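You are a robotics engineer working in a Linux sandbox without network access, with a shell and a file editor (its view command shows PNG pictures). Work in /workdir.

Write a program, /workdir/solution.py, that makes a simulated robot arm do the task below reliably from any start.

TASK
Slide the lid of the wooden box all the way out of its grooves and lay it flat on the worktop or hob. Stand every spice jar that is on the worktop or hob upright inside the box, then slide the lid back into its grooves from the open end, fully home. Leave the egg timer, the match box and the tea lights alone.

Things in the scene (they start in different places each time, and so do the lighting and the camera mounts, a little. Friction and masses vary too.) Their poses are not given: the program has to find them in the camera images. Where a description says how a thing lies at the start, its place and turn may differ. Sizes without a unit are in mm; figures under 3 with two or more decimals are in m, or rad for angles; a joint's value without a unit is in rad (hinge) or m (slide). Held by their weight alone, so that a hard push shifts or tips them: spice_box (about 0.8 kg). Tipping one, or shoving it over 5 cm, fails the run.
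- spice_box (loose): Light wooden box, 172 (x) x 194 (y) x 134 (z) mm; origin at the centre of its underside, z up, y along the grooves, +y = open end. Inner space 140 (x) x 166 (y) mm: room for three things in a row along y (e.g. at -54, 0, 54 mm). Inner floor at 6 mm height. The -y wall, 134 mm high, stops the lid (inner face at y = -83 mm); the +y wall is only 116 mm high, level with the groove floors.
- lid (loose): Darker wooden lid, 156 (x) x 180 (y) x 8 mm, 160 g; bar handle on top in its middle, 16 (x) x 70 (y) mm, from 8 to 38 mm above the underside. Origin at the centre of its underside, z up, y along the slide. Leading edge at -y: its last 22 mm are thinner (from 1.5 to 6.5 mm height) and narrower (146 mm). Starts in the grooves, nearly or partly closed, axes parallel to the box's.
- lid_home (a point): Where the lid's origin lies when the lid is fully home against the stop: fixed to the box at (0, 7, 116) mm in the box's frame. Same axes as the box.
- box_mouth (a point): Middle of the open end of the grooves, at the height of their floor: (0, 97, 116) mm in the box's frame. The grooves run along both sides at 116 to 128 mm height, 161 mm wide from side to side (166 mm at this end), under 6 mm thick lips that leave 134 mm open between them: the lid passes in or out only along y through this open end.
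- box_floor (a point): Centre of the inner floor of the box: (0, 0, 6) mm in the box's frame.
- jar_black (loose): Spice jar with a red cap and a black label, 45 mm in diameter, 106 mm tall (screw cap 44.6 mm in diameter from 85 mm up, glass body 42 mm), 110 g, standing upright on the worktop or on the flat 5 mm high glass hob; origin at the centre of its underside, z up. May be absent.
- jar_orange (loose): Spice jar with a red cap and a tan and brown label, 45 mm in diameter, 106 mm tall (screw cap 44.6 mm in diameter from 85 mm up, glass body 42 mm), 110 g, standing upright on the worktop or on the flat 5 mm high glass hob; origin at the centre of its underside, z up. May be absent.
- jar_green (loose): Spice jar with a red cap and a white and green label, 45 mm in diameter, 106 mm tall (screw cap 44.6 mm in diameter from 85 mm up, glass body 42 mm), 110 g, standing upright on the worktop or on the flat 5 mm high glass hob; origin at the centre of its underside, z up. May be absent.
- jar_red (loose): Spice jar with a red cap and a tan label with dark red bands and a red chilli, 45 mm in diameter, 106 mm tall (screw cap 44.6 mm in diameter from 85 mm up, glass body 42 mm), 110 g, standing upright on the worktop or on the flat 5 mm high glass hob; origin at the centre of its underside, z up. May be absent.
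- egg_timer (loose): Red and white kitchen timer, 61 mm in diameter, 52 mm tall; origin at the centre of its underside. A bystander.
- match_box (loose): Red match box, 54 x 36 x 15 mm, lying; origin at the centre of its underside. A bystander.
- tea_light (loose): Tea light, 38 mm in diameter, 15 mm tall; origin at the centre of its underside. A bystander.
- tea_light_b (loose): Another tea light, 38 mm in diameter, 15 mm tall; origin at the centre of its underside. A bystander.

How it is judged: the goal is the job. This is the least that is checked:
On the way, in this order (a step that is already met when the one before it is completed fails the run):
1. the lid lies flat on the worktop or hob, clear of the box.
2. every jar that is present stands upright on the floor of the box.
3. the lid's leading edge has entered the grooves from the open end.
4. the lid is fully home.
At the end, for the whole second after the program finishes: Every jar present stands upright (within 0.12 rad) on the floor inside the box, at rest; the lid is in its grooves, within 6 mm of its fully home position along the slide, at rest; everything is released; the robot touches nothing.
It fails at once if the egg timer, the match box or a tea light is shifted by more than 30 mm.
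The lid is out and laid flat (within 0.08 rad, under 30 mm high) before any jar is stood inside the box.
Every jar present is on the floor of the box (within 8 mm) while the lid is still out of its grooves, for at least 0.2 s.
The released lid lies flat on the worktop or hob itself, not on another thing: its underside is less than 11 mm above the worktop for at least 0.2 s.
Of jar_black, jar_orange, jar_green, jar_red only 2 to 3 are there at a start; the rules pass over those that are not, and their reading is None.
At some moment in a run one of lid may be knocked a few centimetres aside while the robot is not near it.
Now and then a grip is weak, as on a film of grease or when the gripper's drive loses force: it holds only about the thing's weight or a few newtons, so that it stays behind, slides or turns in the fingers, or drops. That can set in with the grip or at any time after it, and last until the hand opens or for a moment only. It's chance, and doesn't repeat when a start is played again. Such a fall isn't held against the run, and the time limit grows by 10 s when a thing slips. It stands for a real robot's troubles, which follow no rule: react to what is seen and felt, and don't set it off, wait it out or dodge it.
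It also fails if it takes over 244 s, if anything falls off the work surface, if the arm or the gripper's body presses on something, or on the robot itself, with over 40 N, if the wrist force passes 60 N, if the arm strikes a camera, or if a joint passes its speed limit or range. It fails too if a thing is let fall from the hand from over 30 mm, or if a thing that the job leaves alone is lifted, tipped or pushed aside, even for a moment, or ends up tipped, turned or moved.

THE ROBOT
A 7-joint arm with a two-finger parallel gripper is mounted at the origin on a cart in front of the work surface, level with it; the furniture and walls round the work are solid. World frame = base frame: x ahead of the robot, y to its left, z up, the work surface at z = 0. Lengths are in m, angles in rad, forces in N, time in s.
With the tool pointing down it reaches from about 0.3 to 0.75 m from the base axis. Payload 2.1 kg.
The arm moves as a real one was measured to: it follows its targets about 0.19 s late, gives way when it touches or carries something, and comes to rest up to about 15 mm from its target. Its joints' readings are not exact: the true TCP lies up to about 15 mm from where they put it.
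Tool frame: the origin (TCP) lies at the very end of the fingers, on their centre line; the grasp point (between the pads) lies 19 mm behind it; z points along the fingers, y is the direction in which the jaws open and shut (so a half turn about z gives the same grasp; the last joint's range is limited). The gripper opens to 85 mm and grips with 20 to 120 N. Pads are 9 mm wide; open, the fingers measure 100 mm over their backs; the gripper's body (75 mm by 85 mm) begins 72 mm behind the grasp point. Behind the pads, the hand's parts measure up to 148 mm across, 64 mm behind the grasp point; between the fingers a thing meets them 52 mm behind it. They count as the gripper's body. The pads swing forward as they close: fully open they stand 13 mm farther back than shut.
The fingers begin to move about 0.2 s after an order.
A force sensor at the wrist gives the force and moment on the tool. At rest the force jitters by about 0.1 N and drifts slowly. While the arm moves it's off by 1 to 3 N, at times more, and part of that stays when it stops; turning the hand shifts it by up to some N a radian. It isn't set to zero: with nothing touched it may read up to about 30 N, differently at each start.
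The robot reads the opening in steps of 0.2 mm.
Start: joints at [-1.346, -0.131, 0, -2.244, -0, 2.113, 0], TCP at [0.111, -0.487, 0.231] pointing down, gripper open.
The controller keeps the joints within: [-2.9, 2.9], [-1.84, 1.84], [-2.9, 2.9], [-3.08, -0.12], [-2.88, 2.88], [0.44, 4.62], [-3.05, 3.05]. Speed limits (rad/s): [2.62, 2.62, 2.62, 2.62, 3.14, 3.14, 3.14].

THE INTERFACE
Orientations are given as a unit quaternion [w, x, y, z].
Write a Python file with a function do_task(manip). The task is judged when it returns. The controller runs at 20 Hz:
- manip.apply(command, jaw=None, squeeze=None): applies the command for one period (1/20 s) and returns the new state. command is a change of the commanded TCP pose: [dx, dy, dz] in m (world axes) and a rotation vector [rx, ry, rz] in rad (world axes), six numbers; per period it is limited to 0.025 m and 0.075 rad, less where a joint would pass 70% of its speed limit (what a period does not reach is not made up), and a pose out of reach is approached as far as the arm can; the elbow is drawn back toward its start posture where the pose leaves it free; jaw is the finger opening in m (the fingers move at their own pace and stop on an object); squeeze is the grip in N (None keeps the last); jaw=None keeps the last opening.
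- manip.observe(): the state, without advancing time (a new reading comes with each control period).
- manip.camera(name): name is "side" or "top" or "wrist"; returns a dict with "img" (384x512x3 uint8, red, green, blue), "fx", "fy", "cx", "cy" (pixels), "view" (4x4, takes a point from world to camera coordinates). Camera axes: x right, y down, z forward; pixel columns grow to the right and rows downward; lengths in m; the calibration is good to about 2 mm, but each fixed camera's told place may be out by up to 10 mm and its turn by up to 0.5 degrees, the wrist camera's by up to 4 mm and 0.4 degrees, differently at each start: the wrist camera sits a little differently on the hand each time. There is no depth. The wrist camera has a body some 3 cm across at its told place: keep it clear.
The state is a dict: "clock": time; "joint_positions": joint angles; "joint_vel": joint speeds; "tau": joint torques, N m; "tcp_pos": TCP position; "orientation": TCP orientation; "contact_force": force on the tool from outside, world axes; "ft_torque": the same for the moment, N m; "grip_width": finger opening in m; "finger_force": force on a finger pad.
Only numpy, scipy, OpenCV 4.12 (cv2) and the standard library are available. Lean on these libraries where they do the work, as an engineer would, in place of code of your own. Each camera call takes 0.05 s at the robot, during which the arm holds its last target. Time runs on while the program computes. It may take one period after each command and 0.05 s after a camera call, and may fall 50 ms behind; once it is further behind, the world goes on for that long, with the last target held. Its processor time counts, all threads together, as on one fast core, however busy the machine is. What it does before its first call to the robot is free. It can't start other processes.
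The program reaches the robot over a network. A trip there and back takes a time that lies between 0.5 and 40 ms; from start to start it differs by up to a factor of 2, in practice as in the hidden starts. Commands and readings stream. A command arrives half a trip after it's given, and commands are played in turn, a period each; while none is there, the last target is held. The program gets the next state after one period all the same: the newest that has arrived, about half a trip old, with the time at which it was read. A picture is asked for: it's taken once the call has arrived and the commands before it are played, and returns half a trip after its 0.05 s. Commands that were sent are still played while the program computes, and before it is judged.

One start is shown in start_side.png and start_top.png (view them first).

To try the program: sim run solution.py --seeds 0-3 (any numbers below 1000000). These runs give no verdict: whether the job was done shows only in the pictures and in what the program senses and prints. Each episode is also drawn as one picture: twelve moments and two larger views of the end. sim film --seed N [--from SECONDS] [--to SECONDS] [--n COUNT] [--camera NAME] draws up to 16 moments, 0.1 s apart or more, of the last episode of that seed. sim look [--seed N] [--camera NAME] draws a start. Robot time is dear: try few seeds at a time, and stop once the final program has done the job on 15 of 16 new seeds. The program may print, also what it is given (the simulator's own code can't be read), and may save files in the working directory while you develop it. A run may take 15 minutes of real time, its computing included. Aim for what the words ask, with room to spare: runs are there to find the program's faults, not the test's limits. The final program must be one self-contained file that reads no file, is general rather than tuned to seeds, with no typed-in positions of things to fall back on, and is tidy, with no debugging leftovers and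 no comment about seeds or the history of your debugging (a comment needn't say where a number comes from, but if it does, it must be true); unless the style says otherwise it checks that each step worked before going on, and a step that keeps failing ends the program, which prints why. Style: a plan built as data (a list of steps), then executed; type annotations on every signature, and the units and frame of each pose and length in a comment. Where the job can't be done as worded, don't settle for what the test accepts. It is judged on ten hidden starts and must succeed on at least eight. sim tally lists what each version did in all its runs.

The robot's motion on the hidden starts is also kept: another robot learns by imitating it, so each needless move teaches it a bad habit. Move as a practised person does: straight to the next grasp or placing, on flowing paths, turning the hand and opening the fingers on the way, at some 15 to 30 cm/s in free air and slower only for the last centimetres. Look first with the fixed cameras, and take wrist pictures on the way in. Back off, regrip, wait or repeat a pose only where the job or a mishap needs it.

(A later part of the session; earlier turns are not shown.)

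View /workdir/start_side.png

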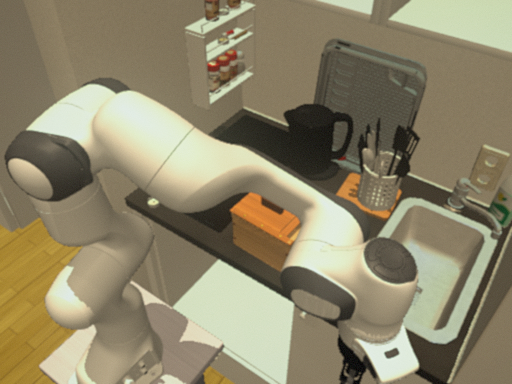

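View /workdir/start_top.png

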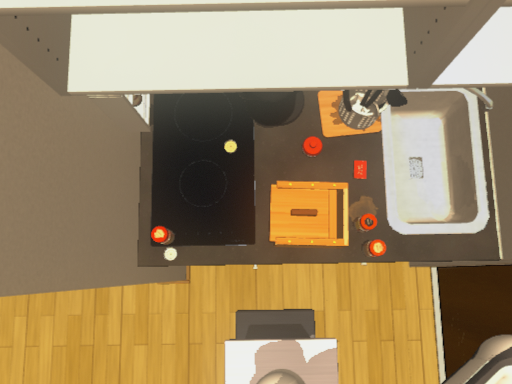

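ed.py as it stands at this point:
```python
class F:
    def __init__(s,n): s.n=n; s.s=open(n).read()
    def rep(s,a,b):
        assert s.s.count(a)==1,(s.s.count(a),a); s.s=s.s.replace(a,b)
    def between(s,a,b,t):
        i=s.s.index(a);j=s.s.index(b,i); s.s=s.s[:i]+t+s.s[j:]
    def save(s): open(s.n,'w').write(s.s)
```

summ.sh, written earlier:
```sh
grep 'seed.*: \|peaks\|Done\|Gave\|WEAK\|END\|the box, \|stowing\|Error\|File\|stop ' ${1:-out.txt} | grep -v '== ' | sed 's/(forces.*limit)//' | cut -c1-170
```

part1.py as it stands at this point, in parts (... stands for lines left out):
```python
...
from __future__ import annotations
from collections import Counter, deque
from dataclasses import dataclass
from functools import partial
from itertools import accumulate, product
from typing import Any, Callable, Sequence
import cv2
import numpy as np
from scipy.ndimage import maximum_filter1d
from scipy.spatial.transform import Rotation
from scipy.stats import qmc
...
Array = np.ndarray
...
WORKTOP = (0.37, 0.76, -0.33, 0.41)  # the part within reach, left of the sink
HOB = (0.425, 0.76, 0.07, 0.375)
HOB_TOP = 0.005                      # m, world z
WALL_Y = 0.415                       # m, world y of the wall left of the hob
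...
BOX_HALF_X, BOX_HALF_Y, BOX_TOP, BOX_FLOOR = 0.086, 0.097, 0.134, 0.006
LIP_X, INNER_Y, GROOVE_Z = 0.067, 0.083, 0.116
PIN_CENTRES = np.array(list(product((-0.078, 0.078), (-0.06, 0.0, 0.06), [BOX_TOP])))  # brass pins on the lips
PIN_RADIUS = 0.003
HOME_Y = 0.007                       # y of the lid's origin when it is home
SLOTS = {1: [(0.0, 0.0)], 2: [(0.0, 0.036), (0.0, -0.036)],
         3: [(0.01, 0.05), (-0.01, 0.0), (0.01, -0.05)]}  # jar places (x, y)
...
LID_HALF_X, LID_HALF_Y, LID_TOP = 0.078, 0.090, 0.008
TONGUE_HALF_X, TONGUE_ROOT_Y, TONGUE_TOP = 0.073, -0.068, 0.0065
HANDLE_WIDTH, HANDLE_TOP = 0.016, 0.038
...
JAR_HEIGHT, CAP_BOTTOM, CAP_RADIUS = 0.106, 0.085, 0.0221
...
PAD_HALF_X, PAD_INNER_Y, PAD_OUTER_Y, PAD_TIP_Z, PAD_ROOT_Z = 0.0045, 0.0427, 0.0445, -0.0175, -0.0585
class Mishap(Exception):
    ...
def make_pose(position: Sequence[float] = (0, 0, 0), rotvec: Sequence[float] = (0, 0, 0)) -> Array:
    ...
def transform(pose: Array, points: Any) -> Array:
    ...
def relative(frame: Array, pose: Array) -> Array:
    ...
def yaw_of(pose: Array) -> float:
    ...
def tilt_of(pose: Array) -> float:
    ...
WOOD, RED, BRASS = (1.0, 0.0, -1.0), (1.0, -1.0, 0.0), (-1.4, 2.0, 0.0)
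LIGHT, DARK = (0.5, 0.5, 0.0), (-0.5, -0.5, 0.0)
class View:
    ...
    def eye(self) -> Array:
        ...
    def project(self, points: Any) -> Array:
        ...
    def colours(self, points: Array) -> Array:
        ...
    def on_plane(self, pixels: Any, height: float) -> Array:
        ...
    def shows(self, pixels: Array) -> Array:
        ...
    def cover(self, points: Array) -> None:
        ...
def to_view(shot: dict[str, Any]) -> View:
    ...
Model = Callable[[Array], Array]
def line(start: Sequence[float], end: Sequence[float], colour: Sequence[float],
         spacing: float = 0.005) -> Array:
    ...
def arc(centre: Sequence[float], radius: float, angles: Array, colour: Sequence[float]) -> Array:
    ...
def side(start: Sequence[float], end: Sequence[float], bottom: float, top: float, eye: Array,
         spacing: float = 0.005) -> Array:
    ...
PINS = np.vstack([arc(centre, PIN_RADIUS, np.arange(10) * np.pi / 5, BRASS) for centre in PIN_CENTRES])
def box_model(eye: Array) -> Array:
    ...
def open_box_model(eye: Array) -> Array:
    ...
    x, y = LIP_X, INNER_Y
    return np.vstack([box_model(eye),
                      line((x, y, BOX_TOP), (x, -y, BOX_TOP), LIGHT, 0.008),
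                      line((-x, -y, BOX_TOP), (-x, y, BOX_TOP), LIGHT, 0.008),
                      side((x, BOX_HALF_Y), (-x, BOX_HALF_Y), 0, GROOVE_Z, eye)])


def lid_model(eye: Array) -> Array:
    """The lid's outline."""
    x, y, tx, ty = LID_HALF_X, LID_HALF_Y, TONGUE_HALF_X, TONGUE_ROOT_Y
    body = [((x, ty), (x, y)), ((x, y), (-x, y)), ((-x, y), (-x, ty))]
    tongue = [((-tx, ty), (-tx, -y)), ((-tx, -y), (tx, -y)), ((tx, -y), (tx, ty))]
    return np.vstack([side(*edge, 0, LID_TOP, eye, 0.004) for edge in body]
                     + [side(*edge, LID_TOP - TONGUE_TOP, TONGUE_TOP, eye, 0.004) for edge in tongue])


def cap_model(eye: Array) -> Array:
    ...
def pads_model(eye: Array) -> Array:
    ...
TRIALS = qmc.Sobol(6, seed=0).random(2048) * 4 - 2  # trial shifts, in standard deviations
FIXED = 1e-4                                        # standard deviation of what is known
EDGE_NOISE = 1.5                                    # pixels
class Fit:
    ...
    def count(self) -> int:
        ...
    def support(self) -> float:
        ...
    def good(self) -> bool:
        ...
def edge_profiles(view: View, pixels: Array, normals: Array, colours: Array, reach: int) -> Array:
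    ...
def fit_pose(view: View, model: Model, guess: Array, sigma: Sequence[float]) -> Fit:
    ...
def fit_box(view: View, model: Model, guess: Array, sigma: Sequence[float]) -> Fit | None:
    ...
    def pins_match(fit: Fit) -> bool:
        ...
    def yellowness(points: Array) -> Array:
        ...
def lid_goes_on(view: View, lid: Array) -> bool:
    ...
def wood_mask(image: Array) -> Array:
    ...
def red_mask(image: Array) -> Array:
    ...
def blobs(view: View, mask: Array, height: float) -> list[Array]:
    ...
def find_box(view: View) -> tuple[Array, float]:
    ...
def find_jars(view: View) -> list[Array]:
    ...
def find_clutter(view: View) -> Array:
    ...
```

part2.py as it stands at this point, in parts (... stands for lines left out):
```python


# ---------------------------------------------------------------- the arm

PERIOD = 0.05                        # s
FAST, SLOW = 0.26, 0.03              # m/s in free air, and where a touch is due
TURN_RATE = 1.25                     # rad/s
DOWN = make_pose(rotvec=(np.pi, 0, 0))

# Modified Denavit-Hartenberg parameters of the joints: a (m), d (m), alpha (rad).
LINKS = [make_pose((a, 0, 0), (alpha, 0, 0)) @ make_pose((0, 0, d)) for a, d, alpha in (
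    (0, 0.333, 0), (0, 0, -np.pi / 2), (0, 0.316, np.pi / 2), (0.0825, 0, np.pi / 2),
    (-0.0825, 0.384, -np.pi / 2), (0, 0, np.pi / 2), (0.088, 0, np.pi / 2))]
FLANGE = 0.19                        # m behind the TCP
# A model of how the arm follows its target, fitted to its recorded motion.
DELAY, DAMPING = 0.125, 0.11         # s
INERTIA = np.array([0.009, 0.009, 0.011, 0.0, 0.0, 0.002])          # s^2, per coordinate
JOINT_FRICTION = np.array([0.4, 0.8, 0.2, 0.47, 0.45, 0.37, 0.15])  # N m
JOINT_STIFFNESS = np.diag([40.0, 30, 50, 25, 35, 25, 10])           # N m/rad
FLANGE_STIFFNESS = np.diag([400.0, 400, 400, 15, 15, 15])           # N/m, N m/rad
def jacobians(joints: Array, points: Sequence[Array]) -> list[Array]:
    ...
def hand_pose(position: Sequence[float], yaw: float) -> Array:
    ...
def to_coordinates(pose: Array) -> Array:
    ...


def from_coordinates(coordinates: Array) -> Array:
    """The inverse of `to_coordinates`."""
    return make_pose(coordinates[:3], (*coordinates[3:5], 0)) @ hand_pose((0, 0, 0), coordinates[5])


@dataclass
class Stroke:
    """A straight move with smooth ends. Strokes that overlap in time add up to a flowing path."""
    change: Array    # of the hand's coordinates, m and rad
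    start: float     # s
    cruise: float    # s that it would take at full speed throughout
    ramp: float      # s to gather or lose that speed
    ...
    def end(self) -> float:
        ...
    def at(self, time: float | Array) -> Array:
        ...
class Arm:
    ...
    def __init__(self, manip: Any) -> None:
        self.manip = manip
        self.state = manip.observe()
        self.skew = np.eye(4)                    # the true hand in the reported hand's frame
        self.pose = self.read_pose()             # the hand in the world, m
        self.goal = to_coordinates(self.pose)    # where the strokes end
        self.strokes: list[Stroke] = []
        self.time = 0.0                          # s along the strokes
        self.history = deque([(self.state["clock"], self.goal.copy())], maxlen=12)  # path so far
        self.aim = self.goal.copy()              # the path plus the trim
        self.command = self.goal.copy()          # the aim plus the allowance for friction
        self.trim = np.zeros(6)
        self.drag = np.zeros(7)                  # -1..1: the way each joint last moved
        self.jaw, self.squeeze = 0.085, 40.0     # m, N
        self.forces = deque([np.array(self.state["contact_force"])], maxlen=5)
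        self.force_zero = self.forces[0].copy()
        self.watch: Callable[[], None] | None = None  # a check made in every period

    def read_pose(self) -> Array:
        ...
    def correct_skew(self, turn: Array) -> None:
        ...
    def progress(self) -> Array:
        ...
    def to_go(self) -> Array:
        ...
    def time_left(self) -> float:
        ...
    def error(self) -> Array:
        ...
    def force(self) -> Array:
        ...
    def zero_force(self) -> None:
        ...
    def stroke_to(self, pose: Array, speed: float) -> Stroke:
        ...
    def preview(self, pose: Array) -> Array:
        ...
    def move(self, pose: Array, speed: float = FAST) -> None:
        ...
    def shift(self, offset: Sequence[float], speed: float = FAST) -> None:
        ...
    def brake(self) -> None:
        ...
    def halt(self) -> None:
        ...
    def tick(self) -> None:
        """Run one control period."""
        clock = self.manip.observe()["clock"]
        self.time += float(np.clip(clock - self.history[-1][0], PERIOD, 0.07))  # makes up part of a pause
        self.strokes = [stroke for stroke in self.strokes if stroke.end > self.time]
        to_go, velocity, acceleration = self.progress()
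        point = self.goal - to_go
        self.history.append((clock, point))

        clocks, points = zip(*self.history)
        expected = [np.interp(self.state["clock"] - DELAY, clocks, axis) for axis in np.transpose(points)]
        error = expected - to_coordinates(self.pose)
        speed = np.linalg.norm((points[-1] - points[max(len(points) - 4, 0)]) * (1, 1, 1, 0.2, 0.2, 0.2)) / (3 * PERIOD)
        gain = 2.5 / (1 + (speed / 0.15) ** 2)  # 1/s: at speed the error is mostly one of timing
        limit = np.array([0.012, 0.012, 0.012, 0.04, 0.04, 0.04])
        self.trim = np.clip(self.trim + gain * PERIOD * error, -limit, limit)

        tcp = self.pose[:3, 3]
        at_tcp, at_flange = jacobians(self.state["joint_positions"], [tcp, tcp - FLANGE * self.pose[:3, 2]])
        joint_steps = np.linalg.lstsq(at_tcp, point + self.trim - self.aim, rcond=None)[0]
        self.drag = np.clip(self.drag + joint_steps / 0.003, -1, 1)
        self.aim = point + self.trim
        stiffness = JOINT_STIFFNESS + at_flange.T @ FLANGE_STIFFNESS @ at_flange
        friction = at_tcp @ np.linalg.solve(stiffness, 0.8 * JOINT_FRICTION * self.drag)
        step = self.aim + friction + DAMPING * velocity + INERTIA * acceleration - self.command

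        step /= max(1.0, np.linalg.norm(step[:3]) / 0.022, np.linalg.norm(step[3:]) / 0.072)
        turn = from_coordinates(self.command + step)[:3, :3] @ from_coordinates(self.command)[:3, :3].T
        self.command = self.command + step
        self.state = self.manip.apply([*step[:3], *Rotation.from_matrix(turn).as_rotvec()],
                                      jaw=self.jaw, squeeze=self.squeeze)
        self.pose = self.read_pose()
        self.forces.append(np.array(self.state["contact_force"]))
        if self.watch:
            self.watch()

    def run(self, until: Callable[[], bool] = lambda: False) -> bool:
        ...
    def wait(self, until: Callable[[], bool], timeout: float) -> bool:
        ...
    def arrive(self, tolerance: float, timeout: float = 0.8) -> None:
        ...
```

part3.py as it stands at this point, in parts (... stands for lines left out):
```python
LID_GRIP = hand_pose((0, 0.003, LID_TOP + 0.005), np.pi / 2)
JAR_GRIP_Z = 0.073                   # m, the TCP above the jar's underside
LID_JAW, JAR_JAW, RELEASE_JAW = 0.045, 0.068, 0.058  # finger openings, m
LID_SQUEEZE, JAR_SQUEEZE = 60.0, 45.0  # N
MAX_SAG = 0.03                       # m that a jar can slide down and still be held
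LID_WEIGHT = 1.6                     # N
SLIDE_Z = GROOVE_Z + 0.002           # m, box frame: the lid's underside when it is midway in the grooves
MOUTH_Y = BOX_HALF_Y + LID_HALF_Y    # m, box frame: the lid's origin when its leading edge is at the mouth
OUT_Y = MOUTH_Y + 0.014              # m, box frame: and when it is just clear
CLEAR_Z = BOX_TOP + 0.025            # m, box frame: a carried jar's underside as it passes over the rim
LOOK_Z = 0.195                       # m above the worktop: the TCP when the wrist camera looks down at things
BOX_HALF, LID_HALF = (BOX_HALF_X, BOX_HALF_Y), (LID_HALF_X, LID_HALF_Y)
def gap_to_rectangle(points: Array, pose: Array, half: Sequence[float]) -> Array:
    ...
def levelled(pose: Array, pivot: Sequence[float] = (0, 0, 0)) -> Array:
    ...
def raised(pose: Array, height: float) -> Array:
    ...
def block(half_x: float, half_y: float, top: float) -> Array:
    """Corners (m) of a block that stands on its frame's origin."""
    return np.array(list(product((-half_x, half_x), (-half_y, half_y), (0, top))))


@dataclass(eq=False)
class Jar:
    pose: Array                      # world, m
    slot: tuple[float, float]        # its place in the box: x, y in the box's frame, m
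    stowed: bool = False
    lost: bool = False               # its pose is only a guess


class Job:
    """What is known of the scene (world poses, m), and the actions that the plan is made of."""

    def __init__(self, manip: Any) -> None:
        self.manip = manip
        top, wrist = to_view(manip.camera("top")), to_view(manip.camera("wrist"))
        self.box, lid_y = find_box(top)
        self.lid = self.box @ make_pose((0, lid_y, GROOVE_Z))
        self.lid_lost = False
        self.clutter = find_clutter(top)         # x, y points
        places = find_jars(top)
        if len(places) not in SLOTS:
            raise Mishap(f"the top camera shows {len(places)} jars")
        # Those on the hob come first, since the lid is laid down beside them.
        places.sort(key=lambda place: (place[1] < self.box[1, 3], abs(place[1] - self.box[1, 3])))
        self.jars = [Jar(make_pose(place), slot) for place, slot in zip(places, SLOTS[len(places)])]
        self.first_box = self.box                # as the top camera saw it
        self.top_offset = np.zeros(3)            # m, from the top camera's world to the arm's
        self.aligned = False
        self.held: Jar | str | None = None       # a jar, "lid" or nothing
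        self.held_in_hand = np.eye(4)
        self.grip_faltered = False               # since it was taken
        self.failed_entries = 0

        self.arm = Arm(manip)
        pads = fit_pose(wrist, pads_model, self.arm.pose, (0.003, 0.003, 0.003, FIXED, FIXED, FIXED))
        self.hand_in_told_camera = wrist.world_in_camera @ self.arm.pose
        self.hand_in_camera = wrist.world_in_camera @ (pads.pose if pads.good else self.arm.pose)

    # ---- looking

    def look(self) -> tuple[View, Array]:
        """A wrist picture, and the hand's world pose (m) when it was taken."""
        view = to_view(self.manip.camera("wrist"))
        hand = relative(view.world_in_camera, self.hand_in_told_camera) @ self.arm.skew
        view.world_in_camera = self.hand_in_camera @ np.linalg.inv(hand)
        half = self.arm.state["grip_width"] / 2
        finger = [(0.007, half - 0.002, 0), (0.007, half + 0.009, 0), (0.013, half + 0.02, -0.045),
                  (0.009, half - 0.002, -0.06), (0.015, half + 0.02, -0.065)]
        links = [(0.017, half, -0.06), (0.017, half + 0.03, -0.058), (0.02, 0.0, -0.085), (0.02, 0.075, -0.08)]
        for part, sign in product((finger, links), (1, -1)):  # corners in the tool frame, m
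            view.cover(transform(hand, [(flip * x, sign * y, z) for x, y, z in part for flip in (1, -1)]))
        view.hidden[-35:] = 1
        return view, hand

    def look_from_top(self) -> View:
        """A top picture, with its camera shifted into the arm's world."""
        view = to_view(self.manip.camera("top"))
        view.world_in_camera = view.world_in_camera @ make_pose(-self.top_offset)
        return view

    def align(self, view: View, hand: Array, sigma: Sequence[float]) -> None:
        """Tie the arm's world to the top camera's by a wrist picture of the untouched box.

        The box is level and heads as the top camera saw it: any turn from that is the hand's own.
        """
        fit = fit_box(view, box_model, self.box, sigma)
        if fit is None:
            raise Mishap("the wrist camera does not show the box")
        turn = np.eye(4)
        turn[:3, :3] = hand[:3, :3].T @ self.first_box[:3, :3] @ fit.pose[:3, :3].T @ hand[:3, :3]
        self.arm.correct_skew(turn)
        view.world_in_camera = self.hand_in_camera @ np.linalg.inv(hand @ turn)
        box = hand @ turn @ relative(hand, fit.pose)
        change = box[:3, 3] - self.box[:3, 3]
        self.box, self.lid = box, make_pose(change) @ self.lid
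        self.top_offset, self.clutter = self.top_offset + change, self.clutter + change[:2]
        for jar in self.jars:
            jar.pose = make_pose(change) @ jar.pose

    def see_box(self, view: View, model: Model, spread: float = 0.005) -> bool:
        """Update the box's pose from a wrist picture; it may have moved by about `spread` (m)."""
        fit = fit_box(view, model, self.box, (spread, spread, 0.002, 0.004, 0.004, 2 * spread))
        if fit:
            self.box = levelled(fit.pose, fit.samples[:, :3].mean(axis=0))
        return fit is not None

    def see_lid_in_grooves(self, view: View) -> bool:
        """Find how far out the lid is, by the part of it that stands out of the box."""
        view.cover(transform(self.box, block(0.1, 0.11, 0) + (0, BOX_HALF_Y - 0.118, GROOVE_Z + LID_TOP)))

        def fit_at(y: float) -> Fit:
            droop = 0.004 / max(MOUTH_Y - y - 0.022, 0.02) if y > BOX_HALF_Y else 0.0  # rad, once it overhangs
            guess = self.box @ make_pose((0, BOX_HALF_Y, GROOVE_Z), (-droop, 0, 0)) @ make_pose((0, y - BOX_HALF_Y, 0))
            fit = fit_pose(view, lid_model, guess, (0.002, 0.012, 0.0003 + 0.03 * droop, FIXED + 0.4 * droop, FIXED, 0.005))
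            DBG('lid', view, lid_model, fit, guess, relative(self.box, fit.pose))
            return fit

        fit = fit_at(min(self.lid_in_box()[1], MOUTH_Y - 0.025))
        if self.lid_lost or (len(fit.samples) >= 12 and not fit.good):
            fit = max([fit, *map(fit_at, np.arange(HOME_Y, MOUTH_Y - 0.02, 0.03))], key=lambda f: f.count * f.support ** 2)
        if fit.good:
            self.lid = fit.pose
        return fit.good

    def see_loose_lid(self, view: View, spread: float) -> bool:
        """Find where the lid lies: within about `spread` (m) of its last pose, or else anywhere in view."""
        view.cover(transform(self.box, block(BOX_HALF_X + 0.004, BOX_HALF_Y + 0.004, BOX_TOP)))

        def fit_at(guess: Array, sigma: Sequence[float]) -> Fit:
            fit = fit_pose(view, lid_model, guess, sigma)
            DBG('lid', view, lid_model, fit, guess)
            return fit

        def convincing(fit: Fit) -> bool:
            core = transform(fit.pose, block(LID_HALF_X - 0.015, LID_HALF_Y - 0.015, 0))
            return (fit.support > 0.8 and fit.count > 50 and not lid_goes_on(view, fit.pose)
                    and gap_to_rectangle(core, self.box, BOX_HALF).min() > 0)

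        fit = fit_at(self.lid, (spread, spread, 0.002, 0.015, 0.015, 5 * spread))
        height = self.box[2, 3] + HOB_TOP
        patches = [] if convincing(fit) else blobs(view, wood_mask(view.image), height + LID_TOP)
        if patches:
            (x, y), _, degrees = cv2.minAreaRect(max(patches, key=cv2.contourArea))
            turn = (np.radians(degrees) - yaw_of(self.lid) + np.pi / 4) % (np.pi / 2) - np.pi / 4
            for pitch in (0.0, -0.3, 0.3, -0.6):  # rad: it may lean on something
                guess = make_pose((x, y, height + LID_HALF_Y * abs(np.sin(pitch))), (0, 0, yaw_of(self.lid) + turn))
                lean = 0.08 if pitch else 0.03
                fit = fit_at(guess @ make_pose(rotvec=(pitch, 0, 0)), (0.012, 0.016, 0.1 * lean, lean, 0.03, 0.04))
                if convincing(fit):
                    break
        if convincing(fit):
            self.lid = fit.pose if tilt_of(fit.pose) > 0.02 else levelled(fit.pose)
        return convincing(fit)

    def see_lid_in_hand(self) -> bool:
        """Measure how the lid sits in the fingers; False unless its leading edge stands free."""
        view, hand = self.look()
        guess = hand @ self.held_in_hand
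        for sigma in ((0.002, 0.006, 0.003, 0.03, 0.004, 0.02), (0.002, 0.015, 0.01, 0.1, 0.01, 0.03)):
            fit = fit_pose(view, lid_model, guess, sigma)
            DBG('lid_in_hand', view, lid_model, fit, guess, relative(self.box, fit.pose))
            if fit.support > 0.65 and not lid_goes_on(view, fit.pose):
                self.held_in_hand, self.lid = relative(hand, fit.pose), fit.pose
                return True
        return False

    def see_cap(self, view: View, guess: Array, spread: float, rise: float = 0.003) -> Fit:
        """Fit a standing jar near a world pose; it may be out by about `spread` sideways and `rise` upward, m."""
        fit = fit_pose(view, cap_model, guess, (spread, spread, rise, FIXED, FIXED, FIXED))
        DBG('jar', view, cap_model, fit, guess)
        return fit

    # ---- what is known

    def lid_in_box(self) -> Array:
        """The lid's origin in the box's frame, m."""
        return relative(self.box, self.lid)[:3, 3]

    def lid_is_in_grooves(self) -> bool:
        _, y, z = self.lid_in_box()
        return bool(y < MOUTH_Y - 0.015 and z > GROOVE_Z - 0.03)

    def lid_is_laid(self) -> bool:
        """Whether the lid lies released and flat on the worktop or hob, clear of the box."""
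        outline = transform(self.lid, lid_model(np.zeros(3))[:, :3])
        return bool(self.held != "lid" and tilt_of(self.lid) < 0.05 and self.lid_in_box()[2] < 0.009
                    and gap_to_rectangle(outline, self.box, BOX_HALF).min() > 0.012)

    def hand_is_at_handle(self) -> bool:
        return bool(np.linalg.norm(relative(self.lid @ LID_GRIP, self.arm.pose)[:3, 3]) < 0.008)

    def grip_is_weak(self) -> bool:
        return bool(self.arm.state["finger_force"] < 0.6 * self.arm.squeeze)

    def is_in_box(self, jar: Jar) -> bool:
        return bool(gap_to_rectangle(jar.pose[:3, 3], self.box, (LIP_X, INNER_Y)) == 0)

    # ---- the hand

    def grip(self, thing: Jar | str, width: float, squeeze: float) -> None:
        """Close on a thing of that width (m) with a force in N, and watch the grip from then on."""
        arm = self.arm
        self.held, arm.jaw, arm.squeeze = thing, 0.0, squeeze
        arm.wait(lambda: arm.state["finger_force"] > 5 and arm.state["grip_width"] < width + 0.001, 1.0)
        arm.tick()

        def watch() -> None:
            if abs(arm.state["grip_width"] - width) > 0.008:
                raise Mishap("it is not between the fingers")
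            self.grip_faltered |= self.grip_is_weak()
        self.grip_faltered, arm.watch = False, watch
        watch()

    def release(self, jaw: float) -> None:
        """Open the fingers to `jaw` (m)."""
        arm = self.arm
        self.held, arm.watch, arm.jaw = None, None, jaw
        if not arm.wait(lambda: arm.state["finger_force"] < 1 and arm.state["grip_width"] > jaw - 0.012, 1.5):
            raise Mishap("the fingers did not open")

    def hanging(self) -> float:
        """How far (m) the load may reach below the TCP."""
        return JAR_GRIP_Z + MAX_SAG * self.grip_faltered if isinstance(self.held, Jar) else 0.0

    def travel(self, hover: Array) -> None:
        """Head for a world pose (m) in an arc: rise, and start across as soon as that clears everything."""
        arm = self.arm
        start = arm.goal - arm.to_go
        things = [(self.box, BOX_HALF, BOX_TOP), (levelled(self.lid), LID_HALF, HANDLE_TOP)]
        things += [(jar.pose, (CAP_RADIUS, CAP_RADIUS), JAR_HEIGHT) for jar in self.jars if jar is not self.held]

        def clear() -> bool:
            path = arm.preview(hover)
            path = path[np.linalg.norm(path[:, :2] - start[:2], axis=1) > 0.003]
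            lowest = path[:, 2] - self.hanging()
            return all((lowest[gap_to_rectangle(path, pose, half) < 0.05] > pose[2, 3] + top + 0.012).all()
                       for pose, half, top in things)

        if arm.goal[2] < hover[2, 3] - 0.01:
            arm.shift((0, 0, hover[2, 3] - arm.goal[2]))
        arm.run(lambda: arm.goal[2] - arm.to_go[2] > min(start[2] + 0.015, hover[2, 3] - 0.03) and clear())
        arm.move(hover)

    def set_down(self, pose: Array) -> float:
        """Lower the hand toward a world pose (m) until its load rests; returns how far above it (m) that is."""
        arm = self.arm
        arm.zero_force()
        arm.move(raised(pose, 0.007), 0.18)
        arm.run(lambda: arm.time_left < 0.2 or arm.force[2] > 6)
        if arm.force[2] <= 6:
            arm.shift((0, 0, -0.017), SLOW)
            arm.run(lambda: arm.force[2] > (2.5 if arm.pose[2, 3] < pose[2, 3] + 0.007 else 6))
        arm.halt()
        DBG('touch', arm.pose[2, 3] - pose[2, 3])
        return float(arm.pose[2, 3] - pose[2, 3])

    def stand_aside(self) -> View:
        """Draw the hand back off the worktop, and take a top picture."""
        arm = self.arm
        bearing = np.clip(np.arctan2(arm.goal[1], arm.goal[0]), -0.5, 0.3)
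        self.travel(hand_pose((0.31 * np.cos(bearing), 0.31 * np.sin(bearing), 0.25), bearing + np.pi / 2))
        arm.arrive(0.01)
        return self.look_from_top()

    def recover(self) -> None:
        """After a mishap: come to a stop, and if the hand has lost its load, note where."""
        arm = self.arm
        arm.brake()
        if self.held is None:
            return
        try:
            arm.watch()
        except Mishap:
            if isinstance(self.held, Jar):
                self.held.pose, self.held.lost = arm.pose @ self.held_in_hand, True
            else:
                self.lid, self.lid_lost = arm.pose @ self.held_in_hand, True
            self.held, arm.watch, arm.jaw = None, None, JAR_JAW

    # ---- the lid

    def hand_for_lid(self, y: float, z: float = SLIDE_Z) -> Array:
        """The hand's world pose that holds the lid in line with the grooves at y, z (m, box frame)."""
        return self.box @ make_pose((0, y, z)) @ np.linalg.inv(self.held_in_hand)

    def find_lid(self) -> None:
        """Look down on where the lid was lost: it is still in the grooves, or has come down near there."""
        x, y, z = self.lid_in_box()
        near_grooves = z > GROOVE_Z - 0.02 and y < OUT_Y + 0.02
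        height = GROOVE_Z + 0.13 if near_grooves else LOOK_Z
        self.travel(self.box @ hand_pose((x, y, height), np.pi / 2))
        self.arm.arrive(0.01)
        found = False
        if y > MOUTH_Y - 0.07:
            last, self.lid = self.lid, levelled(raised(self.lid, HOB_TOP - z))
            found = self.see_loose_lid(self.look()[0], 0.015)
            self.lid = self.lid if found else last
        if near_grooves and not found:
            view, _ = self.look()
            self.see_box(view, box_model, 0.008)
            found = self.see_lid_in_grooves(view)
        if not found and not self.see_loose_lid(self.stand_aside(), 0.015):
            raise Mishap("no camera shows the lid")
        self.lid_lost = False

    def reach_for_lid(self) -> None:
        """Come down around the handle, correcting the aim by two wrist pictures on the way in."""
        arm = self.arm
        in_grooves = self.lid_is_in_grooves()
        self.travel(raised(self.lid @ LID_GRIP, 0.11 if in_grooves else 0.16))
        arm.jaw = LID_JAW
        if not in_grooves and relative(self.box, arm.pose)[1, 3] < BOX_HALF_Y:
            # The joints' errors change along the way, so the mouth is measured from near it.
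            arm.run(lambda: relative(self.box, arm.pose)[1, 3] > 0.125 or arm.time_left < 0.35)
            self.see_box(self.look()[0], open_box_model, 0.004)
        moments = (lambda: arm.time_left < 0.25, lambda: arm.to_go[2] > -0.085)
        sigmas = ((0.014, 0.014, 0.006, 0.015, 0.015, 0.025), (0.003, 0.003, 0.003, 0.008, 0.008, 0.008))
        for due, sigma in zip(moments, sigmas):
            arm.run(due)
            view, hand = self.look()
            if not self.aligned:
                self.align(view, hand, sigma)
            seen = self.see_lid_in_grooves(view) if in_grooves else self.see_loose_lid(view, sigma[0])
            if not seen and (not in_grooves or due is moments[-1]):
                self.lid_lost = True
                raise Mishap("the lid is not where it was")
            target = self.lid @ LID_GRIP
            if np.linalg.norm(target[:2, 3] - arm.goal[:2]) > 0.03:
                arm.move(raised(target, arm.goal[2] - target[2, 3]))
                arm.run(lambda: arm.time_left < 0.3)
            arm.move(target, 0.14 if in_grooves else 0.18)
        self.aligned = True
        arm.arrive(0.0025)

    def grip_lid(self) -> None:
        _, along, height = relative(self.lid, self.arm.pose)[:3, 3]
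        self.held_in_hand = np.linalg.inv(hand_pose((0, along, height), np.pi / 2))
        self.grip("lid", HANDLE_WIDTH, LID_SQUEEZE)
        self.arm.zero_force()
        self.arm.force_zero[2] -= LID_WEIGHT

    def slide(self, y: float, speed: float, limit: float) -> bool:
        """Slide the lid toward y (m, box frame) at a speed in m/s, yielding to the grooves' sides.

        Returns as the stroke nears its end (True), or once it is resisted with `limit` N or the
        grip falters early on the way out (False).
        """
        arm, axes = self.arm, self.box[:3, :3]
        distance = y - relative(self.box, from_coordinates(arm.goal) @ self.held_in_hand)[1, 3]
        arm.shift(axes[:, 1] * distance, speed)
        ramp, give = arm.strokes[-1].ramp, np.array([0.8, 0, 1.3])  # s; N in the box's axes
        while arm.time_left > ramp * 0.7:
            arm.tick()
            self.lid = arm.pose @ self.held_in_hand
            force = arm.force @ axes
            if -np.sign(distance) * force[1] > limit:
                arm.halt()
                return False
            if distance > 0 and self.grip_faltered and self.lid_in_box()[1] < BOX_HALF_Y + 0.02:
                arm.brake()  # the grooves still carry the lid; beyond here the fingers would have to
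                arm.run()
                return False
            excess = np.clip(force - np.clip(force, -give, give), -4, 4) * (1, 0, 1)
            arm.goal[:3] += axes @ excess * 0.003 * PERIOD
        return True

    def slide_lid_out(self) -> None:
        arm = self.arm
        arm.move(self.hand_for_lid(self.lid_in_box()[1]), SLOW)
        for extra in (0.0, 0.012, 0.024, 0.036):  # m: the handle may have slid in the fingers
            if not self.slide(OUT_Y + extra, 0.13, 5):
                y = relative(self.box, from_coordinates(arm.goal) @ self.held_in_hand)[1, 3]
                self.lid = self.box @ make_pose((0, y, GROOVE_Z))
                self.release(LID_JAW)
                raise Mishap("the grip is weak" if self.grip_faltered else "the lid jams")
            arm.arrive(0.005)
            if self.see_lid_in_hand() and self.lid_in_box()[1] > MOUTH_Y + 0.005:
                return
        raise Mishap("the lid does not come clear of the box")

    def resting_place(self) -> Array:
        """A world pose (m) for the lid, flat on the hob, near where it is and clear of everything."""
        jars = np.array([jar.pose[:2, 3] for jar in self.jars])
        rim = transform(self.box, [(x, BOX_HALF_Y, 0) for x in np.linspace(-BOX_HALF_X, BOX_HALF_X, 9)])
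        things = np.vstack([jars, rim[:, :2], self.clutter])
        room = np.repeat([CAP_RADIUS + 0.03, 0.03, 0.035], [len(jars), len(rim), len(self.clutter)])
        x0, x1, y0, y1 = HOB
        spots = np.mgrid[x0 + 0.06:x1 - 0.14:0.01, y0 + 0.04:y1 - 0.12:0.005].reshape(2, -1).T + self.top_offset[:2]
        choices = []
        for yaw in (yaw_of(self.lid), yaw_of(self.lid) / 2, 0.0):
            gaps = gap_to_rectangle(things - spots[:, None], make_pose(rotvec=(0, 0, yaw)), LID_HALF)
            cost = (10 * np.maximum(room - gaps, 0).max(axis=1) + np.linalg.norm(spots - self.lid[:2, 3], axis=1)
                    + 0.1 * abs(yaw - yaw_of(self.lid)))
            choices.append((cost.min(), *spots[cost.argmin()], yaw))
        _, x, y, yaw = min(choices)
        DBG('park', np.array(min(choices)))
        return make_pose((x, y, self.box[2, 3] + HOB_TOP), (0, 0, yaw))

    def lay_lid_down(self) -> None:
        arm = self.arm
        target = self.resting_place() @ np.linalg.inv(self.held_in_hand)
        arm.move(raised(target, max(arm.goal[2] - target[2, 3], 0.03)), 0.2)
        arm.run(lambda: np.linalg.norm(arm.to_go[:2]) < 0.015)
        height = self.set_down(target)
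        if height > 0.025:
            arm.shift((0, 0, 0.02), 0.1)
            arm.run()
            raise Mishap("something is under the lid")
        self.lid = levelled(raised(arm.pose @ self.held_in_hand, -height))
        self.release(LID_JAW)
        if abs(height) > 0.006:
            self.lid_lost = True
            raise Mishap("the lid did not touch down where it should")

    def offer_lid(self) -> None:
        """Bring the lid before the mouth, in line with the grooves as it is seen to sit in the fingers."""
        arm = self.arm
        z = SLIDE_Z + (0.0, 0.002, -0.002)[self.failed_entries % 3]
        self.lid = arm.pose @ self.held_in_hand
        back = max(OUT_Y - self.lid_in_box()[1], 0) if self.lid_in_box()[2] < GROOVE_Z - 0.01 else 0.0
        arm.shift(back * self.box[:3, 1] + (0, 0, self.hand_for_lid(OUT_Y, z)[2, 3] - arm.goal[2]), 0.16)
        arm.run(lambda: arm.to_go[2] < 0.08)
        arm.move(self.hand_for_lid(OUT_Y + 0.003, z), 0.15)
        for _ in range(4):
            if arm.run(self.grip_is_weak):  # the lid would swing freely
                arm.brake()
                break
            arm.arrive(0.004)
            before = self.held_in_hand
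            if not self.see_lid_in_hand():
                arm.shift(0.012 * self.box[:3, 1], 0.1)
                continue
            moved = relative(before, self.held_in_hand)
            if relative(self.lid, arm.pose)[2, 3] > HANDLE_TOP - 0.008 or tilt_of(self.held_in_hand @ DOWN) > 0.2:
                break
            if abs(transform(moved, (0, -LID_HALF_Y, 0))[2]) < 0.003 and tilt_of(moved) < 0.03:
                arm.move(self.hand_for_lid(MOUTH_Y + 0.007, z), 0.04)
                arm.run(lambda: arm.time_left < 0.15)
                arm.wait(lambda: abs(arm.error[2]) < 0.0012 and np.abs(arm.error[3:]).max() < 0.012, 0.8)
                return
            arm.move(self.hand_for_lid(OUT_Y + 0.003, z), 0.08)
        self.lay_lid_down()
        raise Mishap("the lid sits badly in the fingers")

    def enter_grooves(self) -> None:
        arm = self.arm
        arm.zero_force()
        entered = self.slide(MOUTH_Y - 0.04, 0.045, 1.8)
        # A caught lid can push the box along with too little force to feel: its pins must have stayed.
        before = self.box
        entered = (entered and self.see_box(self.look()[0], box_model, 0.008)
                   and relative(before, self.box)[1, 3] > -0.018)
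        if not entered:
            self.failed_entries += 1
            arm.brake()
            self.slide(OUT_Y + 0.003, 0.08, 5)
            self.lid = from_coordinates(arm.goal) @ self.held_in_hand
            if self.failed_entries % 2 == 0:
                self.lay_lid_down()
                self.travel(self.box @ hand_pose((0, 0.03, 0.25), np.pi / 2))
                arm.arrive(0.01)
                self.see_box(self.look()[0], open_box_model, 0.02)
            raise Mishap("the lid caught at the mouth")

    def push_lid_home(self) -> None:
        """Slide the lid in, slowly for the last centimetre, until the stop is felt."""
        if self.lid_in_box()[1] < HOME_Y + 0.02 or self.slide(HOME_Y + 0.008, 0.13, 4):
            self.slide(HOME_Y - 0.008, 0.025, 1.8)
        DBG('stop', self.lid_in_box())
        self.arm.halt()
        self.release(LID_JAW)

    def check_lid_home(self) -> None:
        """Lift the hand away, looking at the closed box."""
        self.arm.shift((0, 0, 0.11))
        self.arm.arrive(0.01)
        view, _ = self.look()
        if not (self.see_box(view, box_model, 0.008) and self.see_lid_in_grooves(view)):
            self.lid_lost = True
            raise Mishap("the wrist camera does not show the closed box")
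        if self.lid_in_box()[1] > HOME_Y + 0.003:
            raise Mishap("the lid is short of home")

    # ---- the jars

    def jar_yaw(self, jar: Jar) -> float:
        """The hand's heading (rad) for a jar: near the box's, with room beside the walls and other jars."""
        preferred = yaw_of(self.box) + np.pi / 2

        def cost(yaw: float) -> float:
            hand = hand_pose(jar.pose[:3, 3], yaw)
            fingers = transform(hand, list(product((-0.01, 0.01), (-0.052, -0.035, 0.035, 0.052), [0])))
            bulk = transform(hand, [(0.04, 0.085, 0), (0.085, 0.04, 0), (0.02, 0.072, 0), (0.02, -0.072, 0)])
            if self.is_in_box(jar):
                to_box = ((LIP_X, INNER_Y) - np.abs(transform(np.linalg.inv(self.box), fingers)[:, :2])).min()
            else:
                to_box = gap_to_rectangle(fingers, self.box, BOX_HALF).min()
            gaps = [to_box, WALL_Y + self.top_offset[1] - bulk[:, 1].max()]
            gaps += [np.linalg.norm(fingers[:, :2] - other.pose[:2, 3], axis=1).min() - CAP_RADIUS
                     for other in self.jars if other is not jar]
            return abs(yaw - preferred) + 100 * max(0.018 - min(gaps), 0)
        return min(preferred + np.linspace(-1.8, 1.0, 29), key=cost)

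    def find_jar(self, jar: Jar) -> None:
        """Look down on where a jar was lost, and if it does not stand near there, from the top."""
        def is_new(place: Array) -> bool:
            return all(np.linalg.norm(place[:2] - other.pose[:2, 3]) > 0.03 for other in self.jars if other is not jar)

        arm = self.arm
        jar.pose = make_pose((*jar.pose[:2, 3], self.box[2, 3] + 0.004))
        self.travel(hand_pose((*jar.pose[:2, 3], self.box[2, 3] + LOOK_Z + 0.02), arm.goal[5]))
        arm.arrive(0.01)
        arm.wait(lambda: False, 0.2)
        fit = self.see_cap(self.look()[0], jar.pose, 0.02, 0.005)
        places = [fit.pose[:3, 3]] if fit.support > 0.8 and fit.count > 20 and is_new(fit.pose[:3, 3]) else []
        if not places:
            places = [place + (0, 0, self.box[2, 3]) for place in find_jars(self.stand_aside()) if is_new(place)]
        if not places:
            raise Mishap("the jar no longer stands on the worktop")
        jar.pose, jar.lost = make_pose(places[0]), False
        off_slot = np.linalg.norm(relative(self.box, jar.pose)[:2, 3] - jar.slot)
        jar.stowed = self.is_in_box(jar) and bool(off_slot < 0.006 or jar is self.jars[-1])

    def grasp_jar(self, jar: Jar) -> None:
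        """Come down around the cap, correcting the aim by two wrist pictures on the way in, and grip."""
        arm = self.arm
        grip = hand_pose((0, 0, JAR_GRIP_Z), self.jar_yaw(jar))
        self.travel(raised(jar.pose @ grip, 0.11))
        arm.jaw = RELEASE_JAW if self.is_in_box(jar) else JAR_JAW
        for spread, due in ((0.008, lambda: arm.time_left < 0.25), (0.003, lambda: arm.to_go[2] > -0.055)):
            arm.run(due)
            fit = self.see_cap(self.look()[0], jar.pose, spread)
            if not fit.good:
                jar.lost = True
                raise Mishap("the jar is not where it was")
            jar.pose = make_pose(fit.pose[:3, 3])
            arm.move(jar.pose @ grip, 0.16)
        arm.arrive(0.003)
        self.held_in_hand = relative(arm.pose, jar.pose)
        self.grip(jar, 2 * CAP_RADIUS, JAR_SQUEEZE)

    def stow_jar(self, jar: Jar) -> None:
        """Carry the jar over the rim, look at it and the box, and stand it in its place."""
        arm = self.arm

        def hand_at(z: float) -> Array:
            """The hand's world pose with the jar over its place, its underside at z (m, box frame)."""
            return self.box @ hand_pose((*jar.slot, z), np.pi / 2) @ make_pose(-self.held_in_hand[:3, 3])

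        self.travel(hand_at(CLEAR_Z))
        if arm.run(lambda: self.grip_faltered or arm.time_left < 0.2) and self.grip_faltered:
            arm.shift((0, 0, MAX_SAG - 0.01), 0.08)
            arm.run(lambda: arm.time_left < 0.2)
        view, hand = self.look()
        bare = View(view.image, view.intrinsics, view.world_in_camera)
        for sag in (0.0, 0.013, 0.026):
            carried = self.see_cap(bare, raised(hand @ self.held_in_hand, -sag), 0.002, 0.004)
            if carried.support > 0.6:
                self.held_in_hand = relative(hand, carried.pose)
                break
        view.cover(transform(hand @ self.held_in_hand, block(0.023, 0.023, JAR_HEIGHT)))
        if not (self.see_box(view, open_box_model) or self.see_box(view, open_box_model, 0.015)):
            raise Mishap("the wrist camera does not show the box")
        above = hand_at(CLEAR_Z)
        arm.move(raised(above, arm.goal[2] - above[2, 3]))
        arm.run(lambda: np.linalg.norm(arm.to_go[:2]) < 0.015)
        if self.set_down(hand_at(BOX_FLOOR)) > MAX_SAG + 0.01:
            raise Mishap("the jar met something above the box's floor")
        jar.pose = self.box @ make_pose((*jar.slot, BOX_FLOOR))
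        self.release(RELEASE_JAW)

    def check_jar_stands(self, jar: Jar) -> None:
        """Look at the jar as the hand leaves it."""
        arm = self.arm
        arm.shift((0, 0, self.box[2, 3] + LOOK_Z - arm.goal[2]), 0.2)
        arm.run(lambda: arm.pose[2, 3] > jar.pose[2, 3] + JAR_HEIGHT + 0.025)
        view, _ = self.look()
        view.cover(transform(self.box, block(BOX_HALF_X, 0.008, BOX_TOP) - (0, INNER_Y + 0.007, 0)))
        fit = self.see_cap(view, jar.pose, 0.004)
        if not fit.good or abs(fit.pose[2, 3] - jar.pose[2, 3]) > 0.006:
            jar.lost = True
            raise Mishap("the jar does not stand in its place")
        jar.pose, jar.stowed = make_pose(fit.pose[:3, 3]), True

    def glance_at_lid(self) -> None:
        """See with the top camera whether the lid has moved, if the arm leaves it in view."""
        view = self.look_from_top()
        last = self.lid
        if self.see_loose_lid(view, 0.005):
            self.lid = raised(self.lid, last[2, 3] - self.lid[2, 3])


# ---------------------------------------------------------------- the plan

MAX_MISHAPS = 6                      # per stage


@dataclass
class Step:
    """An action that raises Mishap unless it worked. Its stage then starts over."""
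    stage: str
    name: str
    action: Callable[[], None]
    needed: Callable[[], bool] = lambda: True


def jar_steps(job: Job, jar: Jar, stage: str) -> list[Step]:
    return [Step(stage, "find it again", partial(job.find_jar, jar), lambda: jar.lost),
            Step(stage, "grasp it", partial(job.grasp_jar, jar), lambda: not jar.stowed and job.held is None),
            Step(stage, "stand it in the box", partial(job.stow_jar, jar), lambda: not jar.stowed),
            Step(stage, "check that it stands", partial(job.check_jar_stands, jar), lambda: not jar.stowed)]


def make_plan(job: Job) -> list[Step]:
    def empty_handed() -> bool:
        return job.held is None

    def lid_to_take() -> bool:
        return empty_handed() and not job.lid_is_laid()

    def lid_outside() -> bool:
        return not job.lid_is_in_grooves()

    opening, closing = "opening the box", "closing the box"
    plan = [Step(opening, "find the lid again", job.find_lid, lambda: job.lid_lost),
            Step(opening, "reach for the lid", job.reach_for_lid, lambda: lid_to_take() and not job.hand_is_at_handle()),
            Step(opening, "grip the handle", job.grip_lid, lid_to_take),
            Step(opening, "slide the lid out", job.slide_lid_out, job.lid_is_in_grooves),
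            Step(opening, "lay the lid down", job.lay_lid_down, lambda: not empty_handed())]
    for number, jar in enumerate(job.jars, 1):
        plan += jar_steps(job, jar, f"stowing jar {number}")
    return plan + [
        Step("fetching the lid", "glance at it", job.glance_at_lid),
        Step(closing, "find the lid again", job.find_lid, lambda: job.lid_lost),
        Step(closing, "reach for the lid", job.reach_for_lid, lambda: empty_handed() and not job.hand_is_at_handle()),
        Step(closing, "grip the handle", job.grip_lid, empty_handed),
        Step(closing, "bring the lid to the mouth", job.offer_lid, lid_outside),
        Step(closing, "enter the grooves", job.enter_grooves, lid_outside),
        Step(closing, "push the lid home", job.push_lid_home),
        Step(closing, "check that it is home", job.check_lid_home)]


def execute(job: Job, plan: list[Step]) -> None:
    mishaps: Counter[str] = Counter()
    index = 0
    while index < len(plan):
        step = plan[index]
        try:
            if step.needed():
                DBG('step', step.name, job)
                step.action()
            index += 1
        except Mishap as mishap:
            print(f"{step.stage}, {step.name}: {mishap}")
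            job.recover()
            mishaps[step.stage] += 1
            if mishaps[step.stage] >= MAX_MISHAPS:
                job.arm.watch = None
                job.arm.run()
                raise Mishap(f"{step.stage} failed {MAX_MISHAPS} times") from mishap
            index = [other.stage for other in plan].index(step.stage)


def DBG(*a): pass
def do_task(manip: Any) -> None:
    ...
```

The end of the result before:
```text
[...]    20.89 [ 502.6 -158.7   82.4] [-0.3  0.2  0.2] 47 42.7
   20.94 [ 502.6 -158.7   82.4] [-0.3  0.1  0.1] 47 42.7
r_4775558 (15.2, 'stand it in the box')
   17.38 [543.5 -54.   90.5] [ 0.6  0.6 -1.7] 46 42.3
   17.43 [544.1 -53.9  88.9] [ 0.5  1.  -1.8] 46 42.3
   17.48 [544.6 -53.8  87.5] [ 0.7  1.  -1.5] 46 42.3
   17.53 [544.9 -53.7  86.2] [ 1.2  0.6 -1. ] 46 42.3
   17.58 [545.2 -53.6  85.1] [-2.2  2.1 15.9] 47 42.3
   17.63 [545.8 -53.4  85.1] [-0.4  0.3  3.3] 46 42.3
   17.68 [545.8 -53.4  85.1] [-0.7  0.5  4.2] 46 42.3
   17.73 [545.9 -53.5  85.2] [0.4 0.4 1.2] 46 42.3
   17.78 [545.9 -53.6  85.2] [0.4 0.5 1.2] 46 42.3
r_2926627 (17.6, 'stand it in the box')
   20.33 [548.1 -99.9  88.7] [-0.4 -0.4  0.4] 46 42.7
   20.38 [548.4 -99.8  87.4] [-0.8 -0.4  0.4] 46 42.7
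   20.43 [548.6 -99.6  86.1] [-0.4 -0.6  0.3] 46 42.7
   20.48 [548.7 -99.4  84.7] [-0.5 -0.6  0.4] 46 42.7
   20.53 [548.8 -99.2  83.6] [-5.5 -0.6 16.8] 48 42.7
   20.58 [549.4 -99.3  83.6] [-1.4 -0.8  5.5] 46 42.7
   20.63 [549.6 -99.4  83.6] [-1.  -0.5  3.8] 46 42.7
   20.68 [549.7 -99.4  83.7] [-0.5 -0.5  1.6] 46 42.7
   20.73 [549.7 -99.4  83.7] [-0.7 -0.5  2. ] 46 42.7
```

```bash
cd /workdir; cat > e1.py <<'E'
from ed import F
f=F('part1.py')
f.rep('''def lid_model(eye''','''def mouth_model(eye: Array) -> Array:
    """The ends of the two lips, as the wrist camera sees them past the held lid."""
    y, back, z = BOX_HALF_Y, BOX_HALF_Y - 0.04, BOX_TOP
    edges = []
    for sign in (1, -1):
        inner, outer = sign * LIP_X, sign * BOX_HALF_X
        corners = [(outer, back, z), (outer, y, z), (inner, y, z), (inner, back, z)][::sign]
        edges += [line(a, b, colour, 0.0015) for a, b, colour in zip(corners, corners[1:], (WOOD, LIGHT, LIGHT)[::sign])]
    return np.vstack(edges)


def lid_model(eye''')
f.save()
f=F('part2.py')
f.rep('''TURN_RATE = 1.25                     # rad/s
''','''TURN_RATE = 1.25                     # rad/s
BUMP = 14.0                          # N: more than any step means to push with
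''')
f.rep('''        self.watch: Callable''','''        self.pressing = False
        self.watch: Callable''')
f.rep('''        if self.watch:
''','''        was_pressing = self.pressing
        self.pressing = np.linalg.norm(np.array(self.forces)[-2:] - self.force_zero, axis=1).min() > BUMP
        if self.pressing and not was_pressing:
            self.halt()
            raise Mishap("the hand bumped into something")
        if self.watch:
''')
f.save()
f=F('part3.py')
f.rep('''    def see_lid_in_grooves(''','''    def see_mouth(self, spread: float) -> bool:
        """Update the box's pose by its lips, just ahead of the held lid; it may be out by about `spread` (m)."""
        view, _ = self.look()
        fit = fit_pose(view, mouth_model, self.box, (spread, spread, 0.0015, FIXED, FIXED, 3 * spread))
        DBG('mouth', view, mouth_model, fit, self.box)
        seen = fit.support > 0.7 and fit.count > 30
        if seen:
            self.box = levelled(fit.pose, (0, BOX_HALF_Y, GROOVE_Z))
        return seen

    def see_lid_in_grooves(''')
f.rep("(0.0, 0.002, -0.002)","(0.0, -0.001, 0.001)")
f.rep('''                arm.move(self.hand_for_lid(MOUTH_Y + 0.007, z), 0.04)
                arm.run(lambda: arm.time_left < 0.15)
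                arm.wait(lambda: abs(arm.error[2]) < 0.0012 and np.abs(arm.error[3:]).max() < 0.012, 0.8)
''','''                arm.move(self.hand_for_lid(MOUTH_Y + 0.003, z), 0.04)
                arm.wait(lambda: relative(self.box, arm.pose @ self.held_in_hand)[1, 3] < MOUTH_Y + 0.006, 0.9)
                self.see_mouth(0.003)
                arm.move(self.hand_for_lid(MOUTH_Y, z), SLOW)
                arm.run(lambda: arm.time_left < 0.15)
                arm.wait(lambda: (np.abs(arm.error) < (0.002, 0.004, 0.001, 0.01, 0.01, 0.012)).all(), 0.8)
''')
f.rep('''            arm.brake()
            self.slide(OUT_Y + 0.003, 0.08, 5)
            self.lid = from_coordinates(arm.goal) @ self.held_in_hand
            if self.failed_entries % 2 == 0:
''','''            arm.brake()
            seen = self.see_mouth(0.006)
            self.slide(OUT_Y + 0.003, 0.08, 5)
            self.lid = from_coordinates(arm.goal) @ self.held_in_hand
            if not seen or self.failed_entries % 3 == 0:
''')
f.rep('''        off_slot = np.linalg.norm(relative(self.box, jar.pose)[:2, 3] - jar.slot)
        jar.stowed = self.is_in_box(jar) and bool(off_slot < 0.006 or jar is self.jars[-1])
''','''        jar.stowed = self.is_in_box(jar)

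    def free_slot(self, jar: Jar) -> tuple[float, float]:
        """Where (x, y in m, box frame) to stand a jar: its own place, unless a jar has come down too near that."""
        others = np.reshape([relative(self.box, other.pose)[:2, 3] for other in self.jars if other.stowed], (-1, 2))

        def room(spot: tuple[float, float]) -> float:
            """The least gap (m) from the other jars to this one or to the opened fingers."""
            offsets = np.abs(others - spot)
            to_jar = np.linalg.norm(offsets, axis=1) - 2 * CAP_RADIUS
            to_finger = np.linalg.norm(offsets - (0.033, 0), axis=1) - CAP_RADIUS - 0.007
            return float(np.minimum(to_jar, to_finger).min(initial=np.inf))

        if room(jar.slot) > 0.002:
            return jar.slot
        return max(product(np.linspace(-0.02, 0.02, 5), np.linspace(-0.052, 0.052, 14)), key=room)
''')
f.rep('''            if self.is_in_box(jar):
                to_box = ((LIP_X, INNER_Y) - np.abs(transform(np.linalg.inv(self.box), fingers)[:, :2])).min()
            else:
                to_box = gap_to_rectangle(fingers, self.box, BOX_HALF).min()
            gaps = [to_box, WALL_Y''','''            gaps = [gap_to_rectangle(fingers, self.box, BOX_HALF).min(), WALL_Y''')
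f.rep("arm.jaw = RELEASE_JAW if self.is_in_box(jar) else JAR_JAW","arm.jaw = JAR_JAW")
f.rep('''        self.travel(hand_at(CLEAR_Z))
''','''        jar.slot = self.free_slot(jar)
        self.travel(hand_at(CLEAR_Z))
''')
f.between("MAX_MISHAPS = 6","@dataclass","")
f.rep('''    needed: Callable[[], bool] = lambda: True
''','''    needed: Callable[[], bool] = lambda: True
    tries: int = 5                   # the program ends when the step has failed this often
''')
f.rep('''lambda: jar.lost),''','''lambda: jar.lost, tries=2),''')
f.s=f.s.replace("lambda: job.lid_lost),","lambda: job.lid_lost, tries=3),")
f.rep("Counter[str]","Counter[int]")
f.rep('''            mishaps[step.stage] += 1
            if mishaps[step.stage] >= MAX_MISHAPS:''','''            mishaps[index] += 1
            if mishaps[index] >= step.tries:''')
f.rep('''f"{step.stage} failed {MAX_MISHAPS} times"''','''f"{step.stage}, '{step.name}' failed {step.tries} times, at last since {mishap}"''')
f.save()
E
python3 e1.py && sim run dev.py --seeds 27-30 > out.txt; sh summ.sh; grep -A4 'lid to the mouth' out.txt | cut -c1-170
```

```text
seed 27: ran (33.12 s, 0.07 s of it while the program computed)
  peaks : {'wrist_N': 6.74, 'joint_speed': 0.33}
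    opening the box, slide the lid out: the grip is weak
    30.49    stop [ -0.9   4.9 118.7]
    Done: 2 jars stand in the box and the lid is home.
    WEAK 4.41 4.46 2 [16]
    END 31.6917 r_8067875
seed 28: ran (33.6 s)
  peaks : {'wrist_N': 7.39, 'joint_speed': 0.3}
    opening the box, slide the lid out: the grip is weak
    opening the box, slide the lid out: the grip is weak
    31.05    stop [ -0.2   5.  118.4]
    Done: 2 jars stand in the box and the lid is home.
    WEAK 4.41 6.36 8 [16, 16]
    END 32.25 r_8099815
seed 29: ran (39.12 s, 0.14 s of it while the program computed)
  peaks : {'wrist_N': 6.36, 'joint_speed': 0.26}
    36.48    stop [ -0.2   5.2 118.2]
    Done: 3 jars stand in the box and the lid is home.
    END 37.6833 r_8212994
seed 30: ran (39.05 s, 0.08 s of it while the program computed)
  peaks : {'wrist_N': 6.31, 'joint_speed': 0.23}
    36.41    stop [ -2.2   5.7 119.3]
    Done: 3 jars stand in the box and the lid is home.
    END 37.6083 r_8227510
seed 27 drawn, picture: /workdir/pics/film_66_27.png
seed 28 drawn, picture: /workdir/pics/film_66_28.png
seed 29 drawn, picture: /workdir/pics/film_66_29.png
seed 30 drawn, picture: /workdir/pics/film_66_30.png
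    25.88 == bring the lid to the mouth
    27.08    lid_in_hand [497.5  73.7 122.1   5.4  -8.1 -84.7] d [ 0.1  1.  -1.7  8.7 -0.1  2.9] 0.98 90 [  2.7 206.  117.8   5.7  -7.8   0.3]
    27.64    mouth [ 479.  -130.3    3.9   -0.    -0.   -84. ] d [ 1.6  1.1 -0.3 -0.  -0.   1. ] 0.95 58
    27.79 == enter the grooves
    28.79    box [ 478.3 -130.4    3.8    0.    -0.3  -83.7] d [-0.7 -0.2 -0.2  0.1 -0.3  0.3] 1.0 42
--
    26.29 == bring the lid to the mouth
    27.39    lid_in_hand [ 544.9  108.7  122.7   11.7  -13.1 -181.8] d [ 0.3  0.3 -0.3 13.7 -0.1  5.8] 1.0 92 [  2.6 204.8 118.3  12.8 -12.    0.7]
    27.9    mouth [ 505.8  -91.4    4.1   -0.    -0.  -183.6] d [ 0.5  1.  -0.3 -0.  -0.  -1.1] 0.81 47
    28.3 == enter the grooves
    29.3    box [ 505.3  -91.4    4.    -0.1   -0.3 -183.6] d [-0.5 -0.1 -0.1 -0.1 -0.3  0. ] 0.95 38
--
    31.32 == bring the lid to the mouth
    32.58    lid_in_hand [ 519.1  131.9  124.1   16.    -4.4 -100.5] d [ 0.3 -0.2  0.7 20.4 -0.1  4.6] 0.92 86 [  1.4 204.2 120.2  16.2  -3.5   2.2]
    33.03    mouth [498.1 -73.3   3.5   0.    0.  -98.6] d [ 1.4 -2.1 -0.4  0.   0.   4.1] 0.78 45
    33.73 == enter the grooves
    34.73    box [497.2 -73.7   3.5   0.1  -0.2 -97.4] d [-0.8 -0.5  0.   0.1 -0.2  1.2] 0.98 40
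--
    31.7 == bring the lid to the mouth
    32.81    lid_in_hand [554.1 121.7 124.4  17.  -11.1  -7. ] d [ 0.4  0.5 -0.3 18.4 -0.1  1.6] 1.0 93 [  3.7 204.9 118.8  17.  -11.1  -3.3]
    33.31    mouth [551.1 -86.1   5.    0.    0.    0.4] d [ 1.5 -2.9 -0.6  0.   0.   4.1] 0.98 57
    33.71 == enter the grooves
    34.71    box [550.7 -85.7   4.9   0.2  -0.2   0.6] d [-0.4  0.4 -0.1  0.2 -0.2  0.3] 1.0 42
```

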